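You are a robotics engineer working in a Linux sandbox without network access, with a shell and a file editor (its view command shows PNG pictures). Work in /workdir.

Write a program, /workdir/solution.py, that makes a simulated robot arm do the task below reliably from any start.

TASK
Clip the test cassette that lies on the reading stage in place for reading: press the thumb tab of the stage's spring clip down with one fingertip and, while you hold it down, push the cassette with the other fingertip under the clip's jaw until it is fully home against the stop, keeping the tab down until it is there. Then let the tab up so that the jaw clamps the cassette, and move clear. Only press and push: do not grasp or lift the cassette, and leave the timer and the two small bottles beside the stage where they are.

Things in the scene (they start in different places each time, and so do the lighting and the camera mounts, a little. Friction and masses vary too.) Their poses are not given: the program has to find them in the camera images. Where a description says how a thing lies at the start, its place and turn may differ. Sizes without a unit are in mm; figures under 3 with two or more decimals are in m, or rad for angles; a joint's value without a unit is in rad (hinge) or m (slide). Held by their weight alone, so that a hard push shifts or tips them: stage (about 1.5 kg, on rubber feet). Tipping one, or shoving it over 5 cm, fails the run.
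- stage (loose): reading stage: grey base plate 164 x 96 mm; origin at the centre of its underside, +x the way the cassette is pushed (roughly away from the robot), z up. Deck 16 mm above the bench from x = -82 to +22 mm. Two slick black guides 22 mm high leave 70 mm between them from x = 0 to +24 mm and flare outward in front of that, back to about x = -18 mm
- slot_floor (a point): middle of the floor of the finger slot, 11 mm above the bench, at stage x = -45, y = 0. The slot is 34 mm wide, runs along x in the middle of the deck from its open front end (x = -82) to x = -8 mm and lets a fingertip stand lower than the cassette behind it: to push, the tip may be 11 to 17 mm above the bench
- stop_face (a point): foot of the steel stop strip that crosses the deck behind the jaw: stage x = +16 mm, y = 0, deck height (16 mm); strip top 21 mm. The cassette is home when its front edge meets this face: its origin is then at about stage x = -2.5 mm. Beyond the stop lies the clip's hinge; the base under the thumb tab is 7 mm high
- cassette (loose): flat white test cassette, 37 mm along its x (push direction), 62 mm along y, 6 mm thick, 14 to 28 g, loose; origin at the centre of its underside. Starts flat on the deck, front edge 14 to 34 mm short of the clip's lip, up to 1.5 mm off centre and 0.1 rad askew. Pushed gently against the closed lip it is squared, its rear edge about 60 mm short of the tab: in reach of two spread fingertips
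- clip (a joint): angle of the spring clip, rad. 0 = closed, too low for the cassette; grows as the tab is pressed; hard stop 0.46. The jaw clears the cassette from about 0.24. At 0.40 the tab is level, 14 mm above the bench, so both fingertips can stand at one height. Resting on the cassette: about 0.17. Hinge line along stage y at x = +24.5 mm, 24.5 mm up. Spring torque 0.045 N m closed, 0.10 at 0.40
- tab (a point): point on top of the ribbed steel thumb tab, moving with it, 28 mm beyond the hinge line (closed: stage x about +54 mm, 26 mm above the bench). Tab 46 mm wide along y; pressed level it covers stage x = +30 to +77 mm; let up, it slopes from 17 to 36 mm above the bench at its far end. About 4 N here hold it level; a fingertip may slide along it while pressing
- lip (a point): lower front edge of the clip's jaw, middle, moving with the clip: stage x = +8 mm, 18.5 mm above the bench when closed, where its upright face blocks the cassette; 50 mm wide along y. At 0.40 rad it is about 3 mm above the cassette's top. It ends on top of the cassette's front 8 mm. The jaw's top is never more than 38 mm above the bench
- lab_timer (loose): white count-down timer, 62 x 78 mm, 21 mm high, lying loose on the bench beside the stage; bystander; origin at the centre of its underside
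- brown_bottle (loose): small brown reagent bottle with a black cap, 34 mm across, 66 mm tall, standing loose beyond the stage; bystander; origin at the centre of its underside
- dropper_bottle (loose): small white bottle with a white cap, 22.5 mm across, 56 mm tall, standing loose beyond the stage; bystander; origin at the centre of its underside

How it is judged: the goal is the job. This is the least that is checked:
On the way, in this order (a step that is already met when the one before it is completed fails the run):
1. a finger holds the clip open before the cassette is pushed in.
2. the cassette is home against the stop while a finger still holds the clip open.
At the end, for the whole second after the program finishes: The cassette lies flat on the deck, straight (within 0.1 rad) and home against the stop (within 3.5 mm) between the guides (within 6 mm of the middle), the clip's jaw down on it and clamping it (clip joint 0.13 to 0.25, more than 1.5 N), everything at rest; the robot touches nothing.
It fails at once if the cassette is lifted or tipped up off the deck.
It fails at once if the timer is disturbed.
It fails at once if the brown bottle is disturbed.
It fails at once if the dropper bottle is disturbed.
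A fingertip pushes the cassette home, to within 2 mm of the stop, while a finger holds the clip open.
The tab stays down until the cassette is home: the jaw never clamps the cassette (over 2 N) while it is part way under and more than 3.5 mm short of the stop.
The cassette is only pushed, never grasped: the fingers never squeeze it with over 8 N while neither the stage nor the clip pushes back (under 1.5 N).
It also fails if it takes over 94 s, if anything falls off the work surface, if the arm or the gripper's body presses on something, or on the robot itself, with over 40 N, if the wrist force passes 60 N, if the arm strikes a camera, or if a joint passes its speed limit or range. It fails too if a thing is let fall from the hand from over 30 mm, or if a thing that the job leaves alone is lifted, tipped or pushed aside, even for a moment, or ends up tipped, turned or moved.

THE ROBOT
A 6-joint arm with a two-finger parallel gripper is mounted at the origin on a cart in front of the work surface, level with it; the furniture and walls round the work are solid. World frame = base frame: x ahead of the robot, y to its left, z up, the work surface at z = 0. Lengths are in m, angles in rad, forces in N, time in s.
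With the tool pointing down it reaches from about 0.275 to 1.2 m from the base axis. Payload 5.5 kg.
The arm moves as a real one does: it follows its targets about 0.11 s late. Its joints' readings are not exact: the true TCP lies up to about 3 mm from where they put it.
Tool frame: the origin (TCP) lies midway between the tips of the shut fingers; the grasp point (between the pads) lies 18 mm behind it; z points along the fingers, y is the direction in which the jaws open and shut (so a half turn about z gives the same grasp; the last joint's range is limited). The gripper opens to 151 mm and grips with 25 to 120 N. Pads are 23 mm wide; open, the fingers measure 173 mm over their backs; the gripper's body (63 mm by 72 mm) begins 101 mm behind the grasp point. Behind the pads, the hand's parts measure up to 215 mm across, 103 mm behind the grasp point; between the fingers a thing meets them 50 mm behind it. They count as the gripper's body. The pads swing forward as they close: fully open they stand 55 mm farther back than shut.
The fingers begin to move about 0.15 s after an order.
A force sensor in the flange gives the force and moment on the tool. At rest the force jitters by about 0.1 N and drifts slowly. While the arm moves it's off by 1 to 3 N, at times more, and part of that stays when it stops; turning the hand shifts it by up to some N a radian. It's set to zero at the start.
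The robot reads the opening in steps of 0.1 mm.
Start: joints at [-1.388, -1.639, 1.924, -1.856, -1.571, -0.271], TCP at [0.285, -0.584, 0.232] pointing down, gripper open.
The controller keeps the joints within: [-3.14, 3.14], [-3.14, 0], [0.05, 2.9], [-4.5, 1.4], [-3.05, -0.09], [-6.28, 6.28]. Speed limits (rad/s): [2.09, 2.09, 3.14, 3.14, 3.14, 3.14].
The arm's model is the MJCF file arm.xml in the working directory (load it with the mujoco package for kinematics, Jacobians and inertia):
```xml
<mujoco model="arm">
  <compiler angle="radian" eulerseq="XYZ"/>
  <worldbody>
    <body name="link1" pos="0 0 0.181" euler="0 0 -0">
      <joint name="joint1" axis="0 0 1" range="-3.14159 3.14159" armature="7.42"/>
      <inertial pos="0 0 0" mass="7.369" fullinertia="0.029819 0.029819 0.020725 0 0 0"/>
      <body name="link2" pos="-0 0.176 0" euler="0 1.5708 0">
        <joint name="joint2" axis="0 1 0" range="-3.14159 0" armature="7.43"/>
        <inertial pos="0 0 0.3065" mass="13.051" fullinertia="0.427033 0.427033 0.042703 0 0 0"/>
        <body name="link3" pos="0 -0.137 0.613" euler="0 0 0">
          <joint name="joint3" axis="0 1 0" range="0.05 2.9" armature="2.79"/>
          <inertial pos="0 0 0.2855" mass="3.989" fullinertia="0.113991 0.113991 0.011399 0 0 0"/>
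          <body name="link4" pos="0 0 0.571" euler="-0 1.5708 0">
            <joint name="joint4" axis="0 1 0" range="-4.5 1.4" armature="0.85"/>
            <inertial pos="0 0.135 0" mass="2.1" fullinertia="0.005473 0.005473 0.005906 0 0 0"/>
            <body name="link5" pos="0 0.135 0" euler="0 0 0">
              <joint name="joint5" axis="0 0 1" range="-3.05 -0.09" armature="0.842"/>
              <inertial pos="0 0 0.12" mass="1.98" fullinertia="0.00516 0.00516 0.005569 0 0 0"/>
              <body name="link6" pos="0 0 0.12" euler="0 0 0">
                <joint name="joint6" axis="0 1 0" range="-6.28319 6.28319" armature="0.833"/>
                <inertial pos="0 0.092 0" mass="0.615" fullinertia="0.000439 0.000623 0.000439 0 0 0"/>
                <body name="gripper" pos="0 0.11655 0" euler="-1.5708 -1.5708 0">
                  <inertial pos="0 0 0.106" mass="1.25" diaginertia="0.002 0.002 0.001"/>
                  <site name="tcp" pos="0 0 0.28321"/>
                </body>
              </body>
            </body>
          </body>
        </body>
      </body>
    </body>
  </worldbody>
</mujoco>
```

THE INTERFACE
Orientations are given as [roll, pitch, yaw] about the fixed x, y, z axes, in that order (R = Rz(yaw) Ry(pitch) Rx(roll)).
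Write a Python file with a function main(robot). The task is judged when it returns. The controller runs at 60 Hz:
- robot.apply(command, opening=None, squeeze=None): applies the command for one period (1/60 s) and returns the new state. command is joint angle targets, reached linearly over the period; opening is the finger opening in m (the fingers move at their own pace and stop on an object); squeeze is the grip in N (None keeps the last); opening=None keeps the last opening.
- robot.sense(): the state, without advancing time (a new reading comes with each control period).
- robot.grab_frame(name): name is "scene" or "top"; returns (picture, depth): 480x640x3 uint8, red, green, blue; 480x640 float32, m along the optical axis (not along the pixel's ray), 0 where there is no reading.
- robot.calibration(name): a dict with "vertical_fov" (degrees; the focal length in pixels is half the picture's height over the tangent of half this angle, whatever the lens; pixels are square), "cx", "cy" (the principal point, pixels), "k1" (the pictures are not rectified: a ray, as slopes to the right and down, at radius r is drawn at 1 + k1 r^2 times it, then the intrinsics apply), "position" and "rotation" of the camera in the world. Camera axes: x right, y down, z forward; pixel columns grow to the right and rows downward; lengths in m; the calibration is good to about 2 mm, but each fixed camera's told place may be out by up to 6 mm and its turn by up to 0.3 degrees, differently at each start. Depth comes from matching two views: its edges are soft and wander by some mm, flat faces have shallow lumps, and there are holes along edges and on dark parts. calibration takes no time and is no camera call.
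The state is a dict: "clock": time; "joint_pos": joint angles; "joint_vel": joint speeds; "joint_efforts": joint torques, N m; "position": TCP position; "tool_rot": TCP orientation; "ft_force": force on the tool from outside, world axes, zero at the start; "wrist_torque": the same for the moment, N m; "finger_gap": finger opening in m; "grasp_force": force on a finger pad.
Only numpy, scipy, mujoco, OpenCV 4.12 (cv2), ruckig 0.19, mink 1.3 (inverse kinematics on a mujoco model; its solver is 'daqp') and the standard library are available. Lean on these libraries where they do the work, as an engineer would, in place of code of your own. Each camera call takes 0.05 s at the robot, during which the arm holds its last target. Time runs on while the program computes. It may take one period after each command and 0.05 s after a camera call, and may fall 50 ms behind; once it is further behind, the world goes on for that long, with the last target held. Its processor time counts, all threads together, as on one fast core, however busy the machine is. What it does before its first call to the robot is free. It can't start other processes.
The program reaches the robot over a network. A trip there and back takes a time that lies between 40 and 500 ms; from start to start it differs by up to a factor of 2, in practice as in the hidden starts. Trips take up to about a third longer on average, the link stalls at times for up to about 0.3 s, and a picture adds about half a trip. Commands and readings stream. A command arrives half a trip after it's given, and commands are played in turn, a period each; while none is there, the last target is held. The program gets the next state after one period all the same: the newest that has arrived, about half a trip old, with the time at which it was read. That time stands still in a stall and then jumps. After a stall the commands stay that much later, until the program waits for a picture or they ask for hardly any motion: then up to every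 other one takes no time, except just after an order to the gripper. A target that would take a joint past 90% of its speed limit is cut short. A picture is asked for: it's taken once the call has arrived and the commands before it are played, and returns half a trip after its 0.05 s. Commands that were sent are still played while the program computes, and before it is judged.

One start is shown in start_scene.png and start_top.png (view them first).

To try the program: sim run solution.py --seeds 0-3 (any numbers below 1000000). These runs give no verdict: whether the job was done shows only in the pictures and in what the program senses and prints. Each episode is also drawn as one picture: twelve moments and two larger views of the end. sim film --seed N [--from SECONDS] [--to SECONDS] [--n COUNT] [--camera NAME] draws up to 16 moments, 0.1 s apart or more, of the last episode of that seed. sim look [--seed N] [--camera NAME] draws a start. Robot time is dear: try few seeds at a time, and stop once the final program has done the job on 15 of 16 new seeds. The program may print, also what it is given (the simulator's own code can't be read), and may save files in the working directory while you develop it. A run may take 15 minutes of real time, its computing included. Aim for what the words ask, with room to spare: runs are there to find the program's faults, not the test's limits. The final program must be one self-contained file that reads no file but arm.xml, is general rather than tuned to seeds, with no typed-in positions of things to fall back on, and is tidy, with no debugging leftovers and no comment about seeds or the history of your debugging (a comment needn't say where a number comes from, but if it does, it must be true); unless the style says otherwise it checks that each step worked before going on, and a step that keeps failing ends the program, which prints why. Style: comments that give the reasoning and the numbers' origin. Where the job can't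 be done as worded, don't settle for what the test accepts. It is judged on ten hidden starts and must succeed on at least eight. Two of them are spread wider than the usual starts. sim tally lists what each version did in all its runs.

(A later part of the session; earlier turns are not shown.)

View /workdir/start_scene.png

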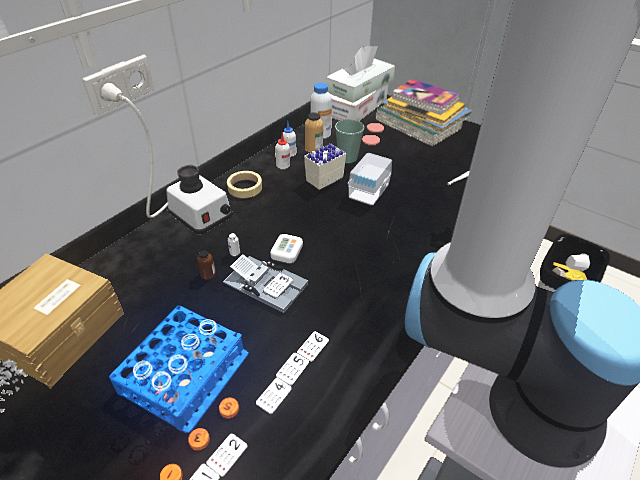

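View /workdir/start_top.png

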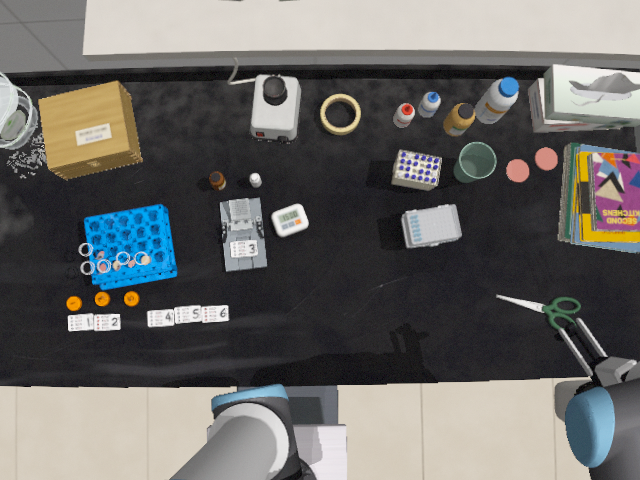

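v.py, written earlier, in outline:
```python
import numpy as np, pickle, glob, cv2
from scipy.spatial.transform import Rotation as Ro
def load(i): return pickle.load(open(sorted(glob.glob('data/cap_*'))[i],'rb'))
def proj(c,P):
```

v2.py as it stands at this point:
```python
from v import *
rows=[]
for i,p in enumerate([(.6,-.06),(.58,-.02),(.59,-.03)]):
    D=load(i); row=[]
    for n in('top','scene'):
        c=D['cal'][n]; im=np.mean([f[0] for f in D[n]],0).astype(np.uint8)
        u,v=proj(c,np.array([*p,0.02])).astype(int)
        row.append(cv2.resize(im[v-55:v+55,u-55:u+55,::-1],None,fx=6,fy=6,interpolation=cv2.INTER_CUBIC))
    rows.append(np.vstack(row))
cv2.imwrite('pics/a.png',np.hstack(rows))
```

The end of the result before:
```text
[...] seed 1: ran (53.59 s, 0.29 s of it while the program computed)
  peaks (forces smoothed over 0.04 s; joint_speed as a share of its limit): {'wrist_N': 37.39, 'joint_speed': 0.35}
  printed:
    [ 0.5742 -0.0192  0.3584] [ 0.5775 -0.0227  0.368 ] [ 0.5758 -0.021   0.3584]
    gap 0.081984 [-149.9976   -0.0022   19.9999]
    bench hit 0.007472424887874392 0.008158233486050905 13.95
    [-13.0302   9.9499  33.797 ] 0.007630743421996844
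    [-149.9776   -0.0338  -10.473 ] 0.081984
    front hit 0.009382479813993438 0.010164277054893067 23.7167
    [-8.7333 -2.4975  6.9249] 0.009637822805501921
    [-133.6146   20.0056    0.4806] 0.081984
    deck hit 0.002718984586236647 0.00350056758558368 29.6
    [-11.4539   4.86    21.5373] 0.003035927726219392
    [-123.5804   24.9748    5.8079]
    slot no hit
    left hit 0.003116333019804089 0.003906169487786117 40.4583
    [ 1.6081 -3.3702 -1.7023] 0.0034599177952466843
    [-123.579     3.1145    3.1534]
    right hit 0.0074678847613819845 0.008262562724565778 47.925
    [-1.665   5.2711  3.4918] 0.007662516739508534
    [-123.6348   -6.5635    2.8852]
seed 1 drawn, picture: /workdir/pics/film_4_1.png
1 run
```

```bash
cd /workdir; cat > pl.py <<'E'
import pickle,glob,sys,numpy as np,cv2
from scipy.spatial.transform import Rotation as Ro
np.set_printoptions(precision=2,suppress=True,linewidth=200)
def get(i=-1):
    D=pickle.load(open(sorted(glob.glob('data/log_*'))[i],'rb'))
    tags=np.array([l[0] for l in D['log']]); A=np.array([l[1] for l in D['log']]); p=D['pose']
    R=Ro.from_euler('z',p[2]).as_matrix(); o=np.array([p[0],p[1],0])
    return D,tags,A[:,0],(A[:,1:4]-o)@R*1e3,(A[:,4:7]-o)@R*1e3,A[:,7:10]@R,A[:,10:13]@R,A
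def plot(series,t,name,tags=None,W=1800,H=230):
    ims=[]
    for lab,Y,lim in series:
        im=np.full((H,W,3),255,np.uint8); Y=np.atleast_2d(Y.T).T
        lo,hi=lim or (Y.min(),Y.max()+1e-9); X=(t-t[0])/(t[-1]-t[0])*(W-50)+45
        for g in np.linspace(lo,hi,9):
            y=int(H-10-(g-lo)/(hi-lo)*(H-20)); cv2.line(im,(45,y),(W,y),(225,)*3); cv2.putText(im,f'{g:.1f}',(0,y+4),0,.4,(0,0,0))
        for s in np.arange(np.ceil(t[0]),t[-1],1 if t[-1]-t[0]<30 else 2):
            x=int((s-t[0])/(t[-1]-t[0])*(W-50)+45); cv2.line(im,(x,0),(x,H),(235,)*3); cv2.putText(im,f'{s:.0f}',(x,H-1),0,.35,(0,0,0))
        for k in range(Y.shape[1]):
            cv2.polylines(im,[np.c_[X,H-10-(np.clip(Y[:,k],lo,hi)-lo)/(hi-lo)*(H-20)].astype(np.int32)],False,[(0,0,255),(0,160,0),(255,0,0),(0,0,0)][k%4])
        if tags is not None:
            for j in np.nonzero(tags[1:]!=tags[:-1])[0]: cv2.putText(im,tags[j+1],(int(X[j]),25),0,.45,(120,0,120))
        cv2.putText(im,lab,(60,12),0,.5,(0,0,0)); ims.append(im)
    cv2.imwrite(name,np.vstack(ims))
if __name__=='__main__':
    D,tags,t,C,M,F,T,A=get(int(sys.argv[1]) if len(sys.argv)>1 else -1)
    plot([('F',F,(-8,8)),('Fbig',F,(-20,40)),('T',T,(-2,2)),('cmd-meas',C-M,(-2,2)),('z',M[:,2],(-15,25)),('gap',A[:,13]*1e3,(78,86))],t,'pics/p.png',tags)
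E
python3 pl.py; python3 - <<'E'
from pl import *
import v
D,tags,t,C,M,F,T,A=get()
for tg in('bench','front','deck','left'):
    i=np.nonzero(tags==tg)[0]; f0=F[i[60]]; j=i[np.argmax(np.linalg.norm(F[i[60:]]-f0,axis=1)>1.5)+60]
    print(tg)
    for k in range(j-12,j+130,6): print(round(t[k],2),C[k],M[k],F[k]-f0)
ims=[]
for (im,d),n in zip(D['pics'],('scene','top','scene')):
    u,w=v.proj(D['cal'][n],np.array([.5,-.04,.06])).astype(int)
    ims.append(cv2.resize(im[w-100:w+100,u-100:u+100,::-1],None,fx=3.2,fy=3.2,interpolation=cv2.INTER_CUBIC))
cv2.imwrite('pics/a.png',np.hstack(ims))
E
```

View /workdir/pics/film_4_1.png

View /workdir/pics/p.png

View /workdir/pics/a.png

```text
bench
13.7 [-150.      0.    -11.02] [-150.      0.    -10.23] [ 0.42 -0.19  0.2 ]
13.8 [-150.      0.    -11.07] [-150.      0.    -10.29] [ 0.65 -0.12  0.31]
13.95 [-150.      0.    -11.16] [-149.98   -0.03  -10.47] [-1.15  2.78  7.61]
14.06 [-150.      0.    -11.16] [-149.93   -0.11  -10.59] [-5.1   9.93 24.43]
14.15 [-150.      0.    -11.16] [-149.92   -0.12  -10.6 ] [-6.42 11.43 28.03]
14.25 [-150.      0.    -11.16] [-149.91   -0.13  -10.62] [-7.31 12.63 30.71]
14.33 [-150.      0.    -11.16] [-149.9    -0.14  -10.63] [-8.3  13.46 33.38]
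14.43 [-150.      0.    -11.16] [-149.9    -0.14  -10.63] [-8.43 13.89 33.52]
14.55 [-150.      0.    -11.16] [-149.9    -0.14  -10.63] [-8.46 13.92 33.64]
14.63 [-150.      0.    -11.16] [-149.9    -0.14  -10.63] [-8.4  13.5  33.58]
14.74 [-150.      0.    -11.16] [-149.9    -0.14  -10.63] [-8.66 13.86 33.85]
14.84 [-150.      0.    -10.92] [-149.9    -0.14  -10.63] [-8.44 13.85 33.82]
14.95 [-150.      0.    -10.52] [-149.9    -0.14  -10.63] [-8.36 13.86 33.67]
15.02 [-150.      0.    -10.12] [-149.9    -0.14  -10.63] [-8.43 13.76 33.62]
15.16 [-150.      0.     -9.72] [-149.9    -0.14  -10.63] [-8.19 13.82 33.14]
15.22 [-150.      0.     -9.32] [-149.91   -0.12  -10.58] [-5.92 10.55 24.86]
15.35 [-150.      0.     -8.92] [-149.95   -0.04  -10.43] [-0.61  1.91  3.98]
15.46 [-150.      0.     -8.52] [-149.98   -0.01  -10.17] [ 0.52 -0.33 -0.03]
15.53 [-150.      0.     -8.17] [-150.    -0.    -9.9] [ 0.48 -0.08 -0.42]
15.66 [-150.      0.     -8.03] [-150.    -0.    -9.4] [ 0.26 -0.16 -0.62]
15.74 [-150.      0.     -6.31] [-150.      0.     -9.07] [ 0.12  0.22 -0.61]
15.85 [-150.      0.     -2.87] [-150.     -0.     -8.72] [ 0.08  0.16 -0.59]
15.96 [-150.      0.     -0.09] [-150.     -0.     -8.35] [-0.37  0.22 -0.57]
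16.05 [-150.      0.      0.53] [-150.04    0.04   -8.01] [-0.4   0.19 -0.81]
front
19.85 [-139.47   20.      0.53] [-140.25   19.99    0.53] [-0.71 -0.89 -0.55]
19.98 [-139.34   20.      0.53] [-140.06   20.      0.53] [-0.79 -0.64 -0.48]
20.08 [-139.08   20.      0.53] [-139.84   20.      0.53] [-1.05 -0.88 -0.69]
20.15 [-138.89   20.      0.53] [-139.67   20.      0.52] [-0.94 -0.66 -0.84]
20.28 [-138.73   20.      0.53] [-139.49   20.      0.53] [-0.98 -0.59 -0.75]
20.39 [-138.65   20.      0.53] [-139.43   20.      0.52] [-0.68 -0.69 -0.51]
20.46 [-138.48   20.      0.53] [-139.28   20.      0.52] [-0.69 -0.73 -0.95]
20.54 [-138.28   20.      0.53] [-139.03   20.      0.53] [-0.5  -0.74 -0.45]
20.69 [-138.01   20.      0.53] [-138.76   20.      0.53] [-0.9  -1.25 -0.35]
20.79 [-137.87   20.      0.53] [-138.64   20.      0.53] [-0.86 -0.85 -0.02]
20.89 [-137.73   20.      0.53] [-138.5    20.      0.53] [-1.   -1.03 -0.51]
20.99 [-137.57   20.      0.53] [-138.32   20.      0.53] [-0.64 -1.02 -0.58]
21.08 [-137.36   20.      0.53] [-138.11   20.      0.53] [-0.95 -1.15 -0.27]
21.11 [-137.26   20.      0.53] [-138.04   20.      0.53] [-0.9  -1.24 -0.4 ]
21.26 [-137.08   20.      0.53] [-137.77   20.      0.53] [-0.48 -1.03 -0.58]
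21.38 [-136.82   20.      0.53] [-137.59   20.      0.53] [-0.64 -1.12 -0.42]
21.49 [-136.62   20.      0.53] [-137.38   20.      0.53] [-0.75 -0.62 -0.39]
21.58 [-136.48   20.      0.53] [-137.25   20.      0.53] [-0.34 -0.8  -0.37]
21.68 [-136.33   20.      0.53] [-137.11   20.      0.53] [-0.53 -0.67  0.05]
21.75 [-136.24   20.      0.53] [-137.     20.      0.53] [-0.54 -0.62 -0.12]
21.88 [-136.01   20.      0.53] [-136.69   20.      0.53] [-0.32 -0.32 -0.13]
21.99 [-135.74   20.      0.53] [-136.51   20.      0.53] [-0.73 -0.47 -0.24]
22.05 [-135.61   20.      0.53] [-136.41   20.      0.53] [-0.53 -0.7  -0.4 ]
22.15 [-135.49   20.      0.53] [-136.27   20.      0.53] [-0.66 -0.34 -0.14]
deck
29.34 [-123.61   25.      5.25] [-123.61   25.      6.02] [ 0.42  0.5  -0.46]
29.42 [-123.61   25.      5.14] [-123.62   25.      5.92] [ 0.52  0.5  -0.15]
29.52 [-123.61   25.      5.07] [-123.6    24.99    5.87] [0.12 1.02 1.13]
29.62 [-123.61   25.      5.03] [-123.57   24.97    5.79] [-1.28  2.19  4.56]
29.73 [-123.61   25.      5.03] [-123.49   24.92    5.62] [-5.18  5.65 13.73]
29.84 [-123.61   25.      5.03] [-123.42   24.88    5.53] [-8.02  7.43 19.27]
29.9 [-123.61   25.      5.03] [-123.41   24.87    5.51] [-8.25  8.01 20.14]
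29.98 [-123.61   25.      5.03] [-123.4    24.86    5.51] [-8.65  8.07 20.52]
30.11 [-123.61   25.      5.03] [-123.39   24.86    5.49] [-9.35  8.48 21.94]
30.19 [-123.61   25.      5.03] [-123.39   24.86    5.49] [-9.31  8.48 21.8 ]
30.32 [-123.61   25.      5.03] [-123.39   24.85    5.49] [-9.17  8.66 21.63]
30.42 [-123.61   25.      5.03] [-123.39   24.86    5.49] [-9.12  8.63 21.64]
30.53 [-123.61   25.      5.33] [-123.39   24.85    5.49] [-9.19  8.69 21.64]
30.64 [-123.61   25.      5.73] [-123.39   24.86    5.49] [-9.28  8.51 21.83]
30.72 [-123.61   25.      6.13] [-123.39   24.85    5.49] [-8.84  8.64 21.78]
30.78 [-123.61   25.      6.53] [-123.39   24.86    5.49] [-8.98  8.73 21.79]
30.92 [-123.61   25.      6.93] [-123.44   24.89    5.59] [-6.64  6.36 15.77]
31.01 [-123.61   25.      7.33] [-123.51   24.93    5.73] [-3.61  3.62  8.21]
31.13 [-123.61   25.      7.73] [-123.59   24.99    5.98] [ 0.43  0.51 -0.23]
31.22 [-123.61   25.      8.03] [-123.61   25.      6.21] [ 0.35  0.59 -0.1 ]
31.32 [-123.61   24.76    8.03] [-123.61   25.      6.62] [-0.08  0.41 -0.49]
31.43 [-123.61   22.49    8.08] [-123.61   25.      7.05] [0.06 0.14 0.06]
31.54 [-123.61   17.91    8.17] [-123.61   25.      7.48] [ 0.17  0.06 -0.35]
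31.6 [-123.61   12.91    8.27] [-123.61   25.      7.71] [-0.41  0.35 -0.24]
left
40.0 [-123.61    3.47    3.01] [-123.61    2.68    3.02] [ 0.13  0.4  -0.13]
40.12 [-123.61    3.58    3.01] [-123.6     2.79    3.05] [ 0.08 -0.51 -0.41]
40.22 [-123.61    3.7     3.01] [-123.59    2.92    3.08] [-0.05 -1.37 -0.73]
40.3 [-123.61    3.78    3.01] [-123.59    2.99    3.11] [-0.25 -2.09 -1.02]
40.42 [-123.61    3.87    3.01] [-123.58    3.1     3.15] [-0.11 -2.83 -1.2 ]
40.51 [-123.61    3.91    3.01] [-123.58    3.15    3.16] [-0.16 -3.24 -1.5 ]
40.63 [-123.61    3.91    3.01] [-123.58    3.23    3.19] [-0.09 -4.18 -1.75]
40.72 [-123.61    3.91    3.01] [-123.57    3.33    3.18] [-0.24 -3.75 -1.73]
40.83 [-123.61    3.91    3.01] [-123.57    3.39    3.19] [ 0.3  -3.65 -1.7 ]
40.92 [-123.61    3.91    3.01] [-123.56    3.45    3.19] [ 0.29 -3.57 -1.44]
41.02 [-123.61    3.91    3.01] [-123.56    3.46    3.19] [ 0.16 -3.35 -1.56]
41.11 [-123.61    3.91    3.01] [-123.56    3.46    3.19] [ 0.1  -3.68 -1.92]
41.22 [-123.61    3.91    3.01] [-123.56    3.46    3.19] [ 0.2  -3.84 -1.73]
41.32 [-123.61    3.8     3.01] [-123.56    3.46    3.19] [ 0.3  -3.76 -1.68]
41.39 [-123.61    3.4     3.01] [-123.56    3.46    3.19] [ 0.23 -3.62 -1.88]
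41.46 [-123.61    3.      3.01] [-123.56    3.46    3.19] [ 0.31 -3.82 -1.38]
41.58 [-123.61    2.6     3.01] [-123.56    3.45    3.19] [ 0.03 -3.71 -1.59]
41.73 [-123.61    2.2     3.01] [-123.58    3.38    3.18] [ 0.07 -3.38 -1.42]
41.82 [-123.61    1.8     3.01] [-123.59    3.24    3.15] [-0.09 -2.48 -1.1 ]
41.92 [-123.61    1.4     3.01] [-123.6     2.95    3.08] [ 0.2  -0.31 -0.17]
42.01 [-123.61    1.      3.01] [-123.61    2.7     3.02] [0.54 0.76 0.1 ]
42.13 [-123.61    0.91    3.01] [-123.61    2.24    3.01] [0.3  0.56 0.37]
42.2 [-123.61    0.91    3.01] [-123.61    2.03    3.01] [0.31 0.55 0.13]
42.25 [-123.61    0.91    3.01] [-123.61    1.82    3.01] [ 0.11  0.53 -0.04]
```

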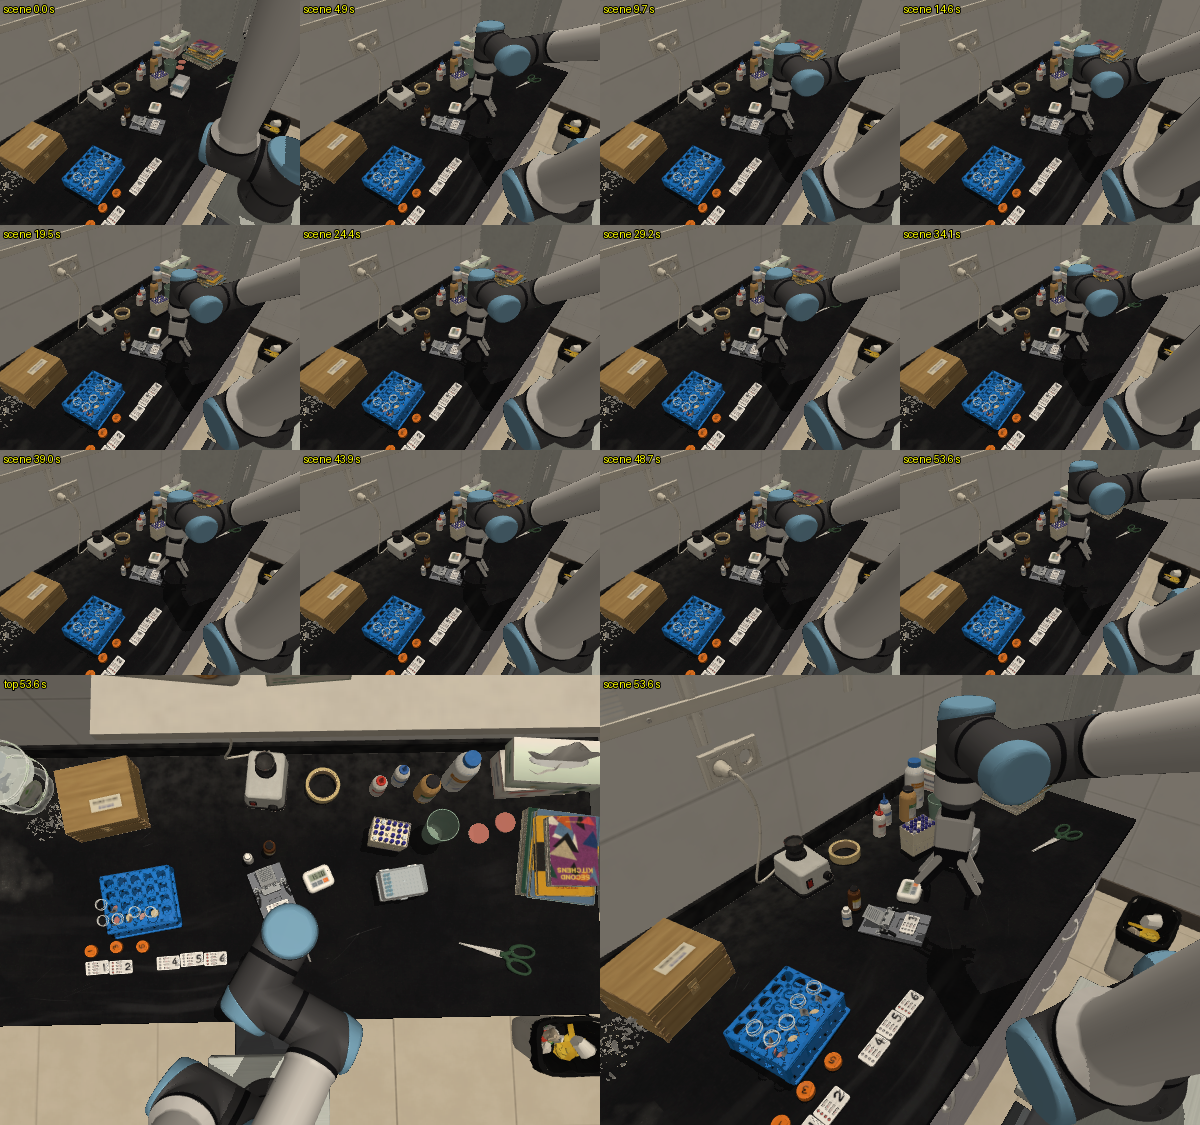

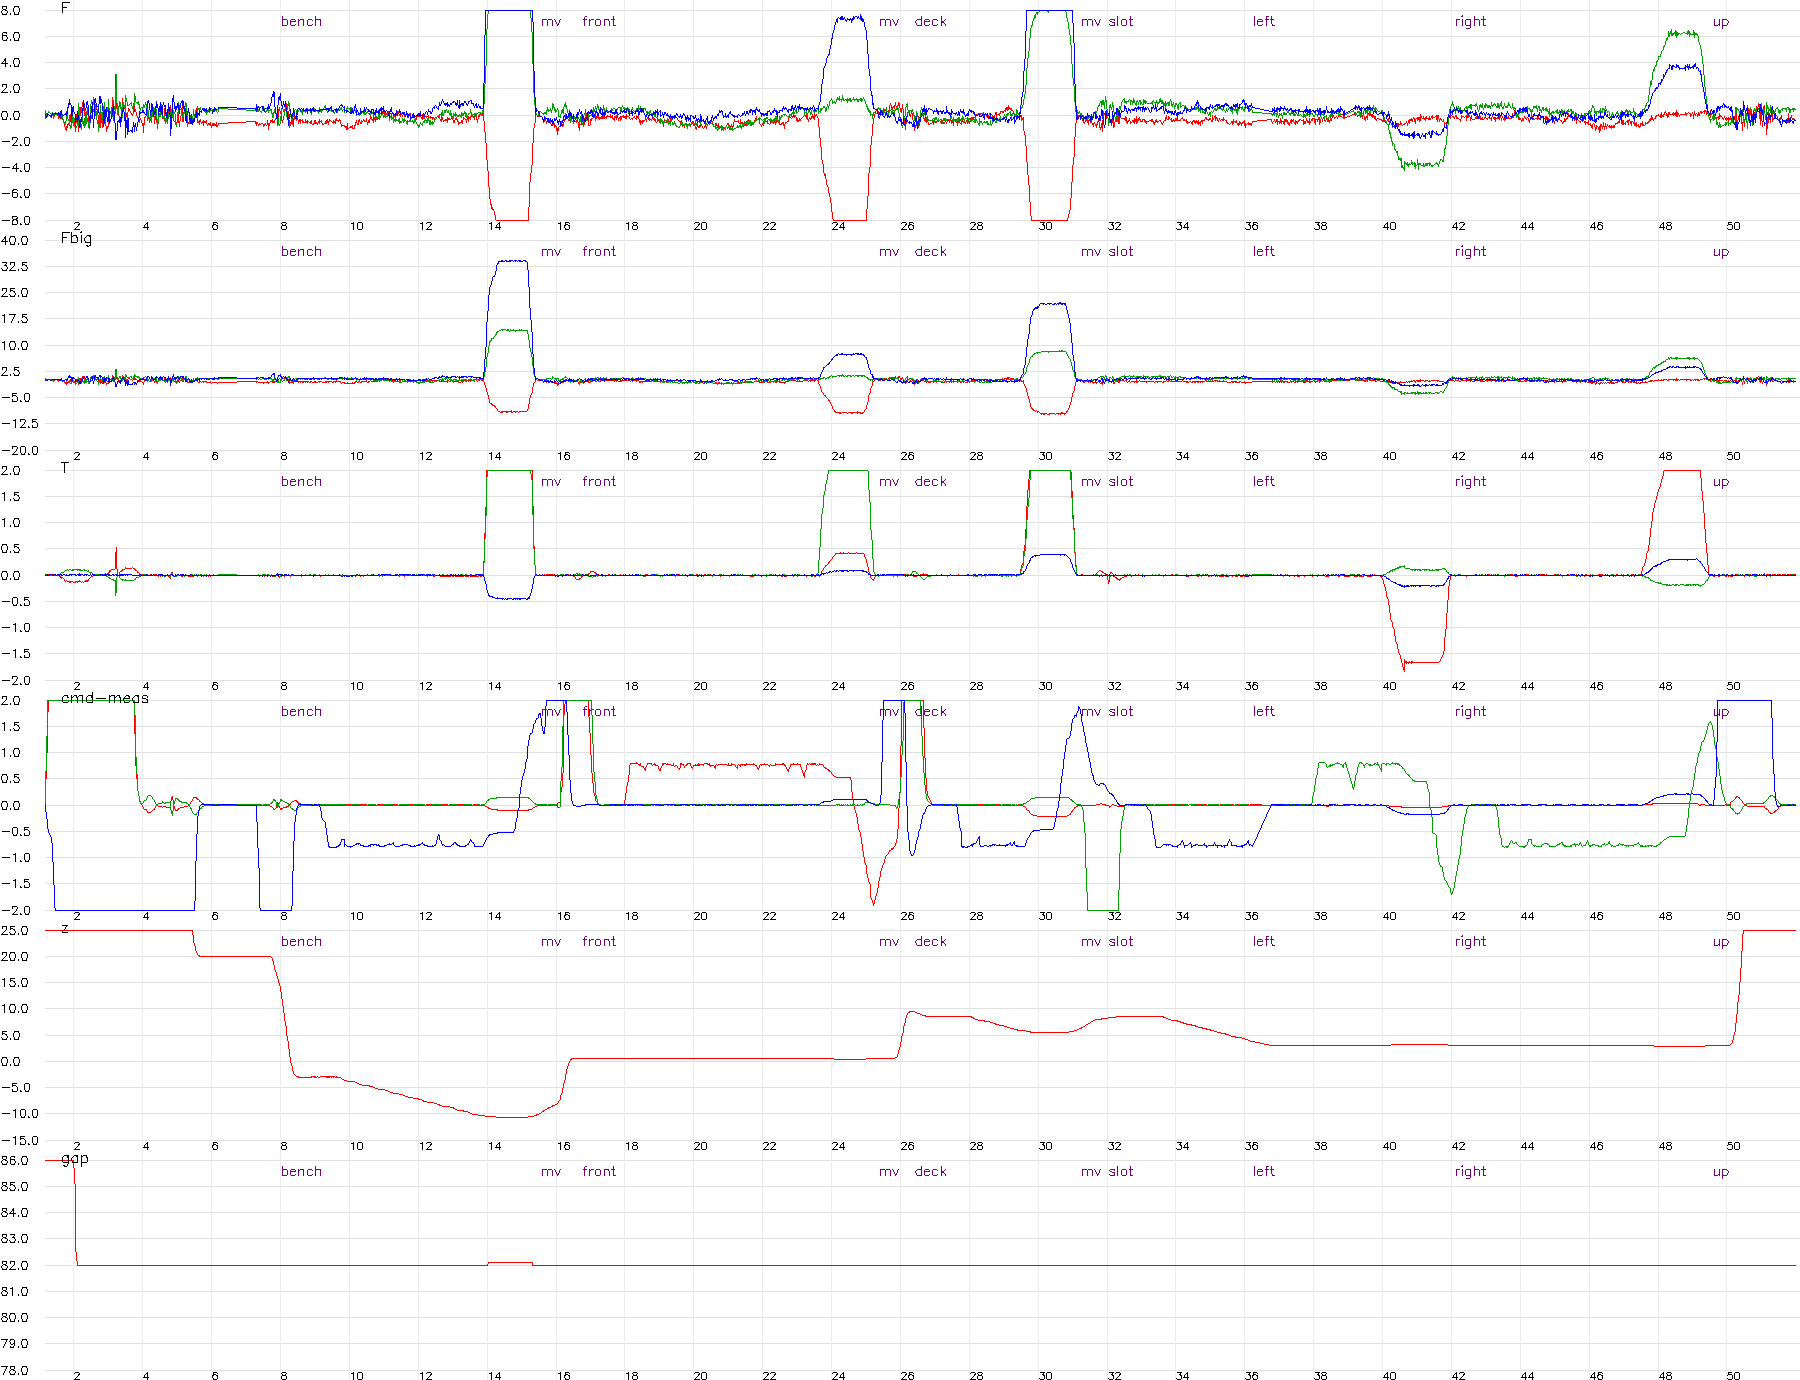

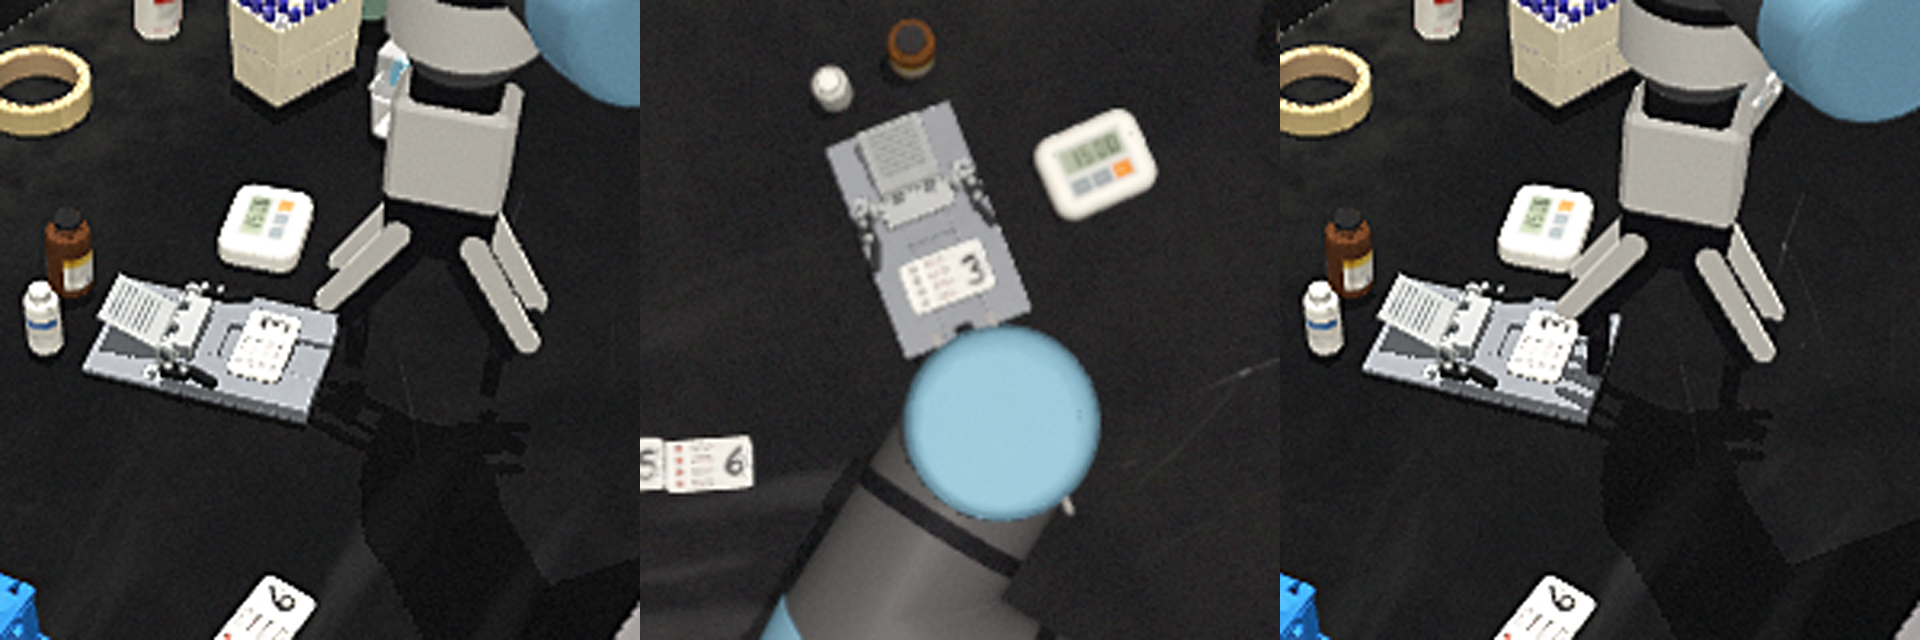

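```bash
cd /workdir; python3 - <<'E'
from pl import *
np.set_printoptions(precision=3)
D,tags,t,C,M,F,T,A=get()
for tg in('bench','front','deck','left','right'):
    i=np.nonzero(tags==tg)[0]; f0=F[i[50:70]].mean(0);t0=T[i[50:70]].mean(0); j=i[np.argmax(np.linalg.norm(T[i[60:]]-t0,axis=1)>.1)+60]
    print(tg,'noiseT',T[i[70]:j-10].std(0),np.abs(T[i[70]:j-10]-t0).max(0),'noiseF',np.abs(F[i[70]:j-10]-f0).max(0))
    for k in list(range(j-6,j+16,3))+[j+30,j+50]: print(round(t[k],2),C[k],M[k],F[k]-f0,T[k]-t0)
E
for s in 10 11 12 13 14 15 16 17 18 19 20 21; do sim look --seed $s --camera top; done > looks.txt; python3 - <<'E'
import cv2,numpy as np
fs=[l.split()[-1] for l in open('/workdir/looks.txt')]
ims=[cv2.resize(cv2.imread(f)[130:370,130:430],None,fx=1.6,fy=1.6) for f in fs]
cv2.imwrite('/workdir/pics/a.png',np.vstack([np.hstack(ims[i:i+4]) for i in(0,4,8)]))
E
```

View /workdir/pics/a.png

```text
bench noiseT [0.006 0.005 0.008] [0.017 0.015 0.022] noiseF [0.88  1.212 0.76 ]
13.8 [-150.       0.     -11.074] [-149.999    0.     -10.285] [ 0.608 -0.084  0.26 ] [-0.007 -0.002  0.011]
13.85 [-150.       0.     -11.103] [-149.996   -0.002  -10.319] [0.55  0.03  0.077] [-0.002  0.007  0.014]
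13.95 [-150.       0.     -11.158] [-149.978   -0.034  -10.473] [-1.188  2.814  7.56 ] [ 1.068  0.925 -0.127]
14.01 [-150.       0.     -11.158] [-149.951   -0.078  -10.548] [-3.4    7.05  18.007] [ 2.749  2.337 -0.311]
14.06 [-150.       0.     -11.158] [-149.931   -0.107  -10.586] [-5.14   9.968 24.385] [ 3.845  3.274 -0.384]
14.1 [-150.       0.     -11.158] [-149.924   -0.118  -10.596] [-6.235 11.129 26.659] [ 4.194  3.596 -0.406]
14.15 [-150.       0.     -11.158] [-149.919   -0.122  -10.604] [-6.46  11.467 27.982] [ 4.445  3.835 -0.408]
14.2 [-150.       0.     -11.158] [-149.916   -0.128  -10.609] [-6.806 12.122 29.161] [ 4.646  4.018 -0.423]
14.43 [-150.       0.     -11.158] [-149.9     -0.141  -10.63 ] [-8.471 13.923 33.466] [ 5.381  4.667 -0.45 ]
14.78 [-150.       0.     -11.143] [-149.901   -0.144  -10.629] [-8.396 13.951 33.378] [ 5.373  4.664 -0.451]
front noiseT [0.006 0.007 0.005] [0.02  0.02  0.018] noiseF [0.94  1.622 0.852]
23.5 [-133.165   20.       0.527] [-133.949   19.999    0.526] [-0.126  0.045  0.307] [-0.016 -0.003  0.001]
23.58 [-133.123   20.       0.527] [-133.869   19.998    0.527] [ 0.23  -0.152  0.296] [-0.006  0.007  0.006]
23.62 [-133.004   20.       0.527] [-133.764   20.002    0.521] [-0.463 -0.351  0.526] [-0.012  0.207  0.   ]
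23.67 [-132.917   20.       0.527] [-133.681   20.005    0.507] [-1.701 -0.233  0.931] [-0.007  0.616  0.003]
23.72 [-132.836   20.       0.527] [-133.615   20.006    0.481] [-3.071 -0.114  2.012] [0.063 1.111 0.009]
23.76 [-132.836   20.       0.527] [-133.576   20.003    0.472] [-3.718  0.099  2.941] [0.12  1.384 0.027]
23.81 [-132.836   20.       0.527] [-133.545   20.001    0.464] [-4.511  0.043  3.629] [0.166 1.636 0.04 ]
23.85 [-132.836   20.       0.527] [-133.525   20.002    0.46 ] [-4.915 -0.076  4.04 ] [0.196 1.782 0.046]
24.12 [-132.836   20.       0.527] [-133.37    20.002    0.419] [-8.785  0.518  6.703] [0.407 3.106 0.08 ]
24.46 [-132.836   20.       0.527] [-133.362   20.001    0.418] [-9.322  0.78   7.122] [0.425 3.176 0.094]
deck noiseT [0.007 0.006 0.006] [0.021 0.016 0.022] noiseF [1.205 0.607 0.812]
29.39 [-123.615   25.       5.177] [-123.614   25.       5.956] [ 0.835  0.484 -0.231] [0.014 0.002 0.008]
29.44 [-123.615   25.       5.124] [-123.616   25.003    5.912] [ 0.613  0.438 -0.515] [0.015 0.    0.011]
29.49 [-123.615   25.       5.093] [-123.608   24.996    5.883] [0.463 0.598 0.301] [0.094 0.061 0.022]
29.54 [-123.615   25.       5.068] [-123.598   24.987    5.861] [0.169 0.919 1.374] [0.219 0.157 0.036]
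29.58 [-123.615   25.       5.035] [-123.586   24.98     5.826] [-0.619  1.311  2.675] [0.402 0.314 0.066]
29.63 [-123.615   25.       5.026] [-123.564   24.966    5.767] [-1.443  2.244  5.628] [0.805 0.615 0.112]
29.7 [-123.615   25.       5.026] [-123.516   24.936    5.677] [-3.773  4.395 10.505] [1.521 1.213 0.205]
29.75 [-123.615   25.       5.026] [-123.472   24.907    5.603] [-5.691  5.831 15.188] [2.152 1.735 0.279]
29.95 [-123.615   25.       5.026] [-123.406   24.866    5.508] [-8.336  8.122 20.302] [2.998 2.52  0.376]
30.32 [-123.615   25.       5.026] [-123.388   24.851    5.492] [-9.179  8.552 21.489] [3.16  2.673 0.389]
left noiseT [0.009 0.005 0.004] [0.02  0.013 0.02 ] noiseF [0.785 0.686 0.444]
39.96 [-123.615    3.277    3.013] [-123.614    2.641    3.011] [ 0.049  0.096 -0.09 ] [-0.017  0.003  0.005]
39.98 [-123.615    3.452    3.013] [-123.612    2.664    3.014] [-0.012  0.246 -0.104] [-0.048  0.007 -0.021]
40.03 [-123.615    3.489    3.013] [-123.609    2.697    3.022] [ 0.28  -0.179 -0.053] [-0.123  0.01  -0.004]
40.11 [-123.615    3.525    3.013] [-123.603    2.775    3.039] [-0.128 -0.607 -0.282] [-0.326  0.031 -0.042]
40.16 [-123.615    3.609    3.013] [-123.598    2.823    3.056] [ 0.211 -0.757 -0.008] [-0.46   0.05  -0.051]
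40.21 [-123.615    3.669    3.013] [-123.594    2.893    3.073] [-0.273 -1.179 -0.264] [-0.666  0.078 -0.079]
40.26 [-123.615    3.742    3.013] [-123.589    2.958    3.095] [-0.273 -1.721 -0.497] [-0.862  0.098 -0.109]
40.29 [-123.615    3.783    3.013] [-123.586    2.982    3.108] [-0.477 -2.009 -0.839] [-0.942  0.107 -0.125]
40.54 [-123.615    3.906    3.013] [-123.577    3.17     3.171] [-0.17  -3.302 -1.788] [-1.593  0.168 -0.2  ]
40.89 [-123.615    3.906    3.013] [-123.563    3.439    3.189] [ 0.205 -3.659 -2.041] [-1.65   0.109 -0.203]
right noiseT [0.008 0.005 0.006] [0.031 0.014 0.016] noiseF [1.134 1.054 0.787]
47.48 [-123.615   -6.883    3.013] [-123.611   -6.116    3.014] [-0.656 -0.615 -0.335] [-0.015 -0.002  0.003]
47.51 [-123.615   -6.943    3.013] [-123.609   -6.157    3.015] [-0.389 -0.73   0.122] [ 0.017 -0.     0.004]
47.56 [-123.615   -6.99     3.013] [-123.613   -6.209    3.008] [-0.266 -0.312 -0.068] [ 0.129 -0.004  0.016]
47.62 [-123.615   -7.028    3.013] [-123.619   -6.254    2.99 ] [-0.523 -0.002  0.293] [ 0.259 -0.021  0.029]
47.68 [-123.615   -7.076    3.013] [-123.623   -6.293    2.978] [-0.433  0.203  0.374] [ 0.385 -0.043  0.051]
47.72 [-123.615   -7.123    3.013] [-123.624   -6.343    2.965] [-0.332  0.671  0.703] [ 0.541 -0.054  0.068]
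47.78 [-123.615   -7.179    3.013] [-123.628   -6.405    2.946] [-0.221  1.71   0.8  ] [ 0.765 -0.08   0.093]
47.82 [-123.615   -7.251    3.013] [-123.631   -6.464    2.928] [0.191 1.609 1.271] [ 0.991 -0.095  0.124]
48.08 [-123.615   -7.356    3.013] [-123.636   -6.634    2.856] [0.103 3.926 2.298] [ 1.735 -0.147  0.207]
48.41 [-123.615   -7.356    3.013] [-123.64    -6.757    2.804] [0.354 5.348 3.72 ] [ 2.335 -0.181  0.298]
```

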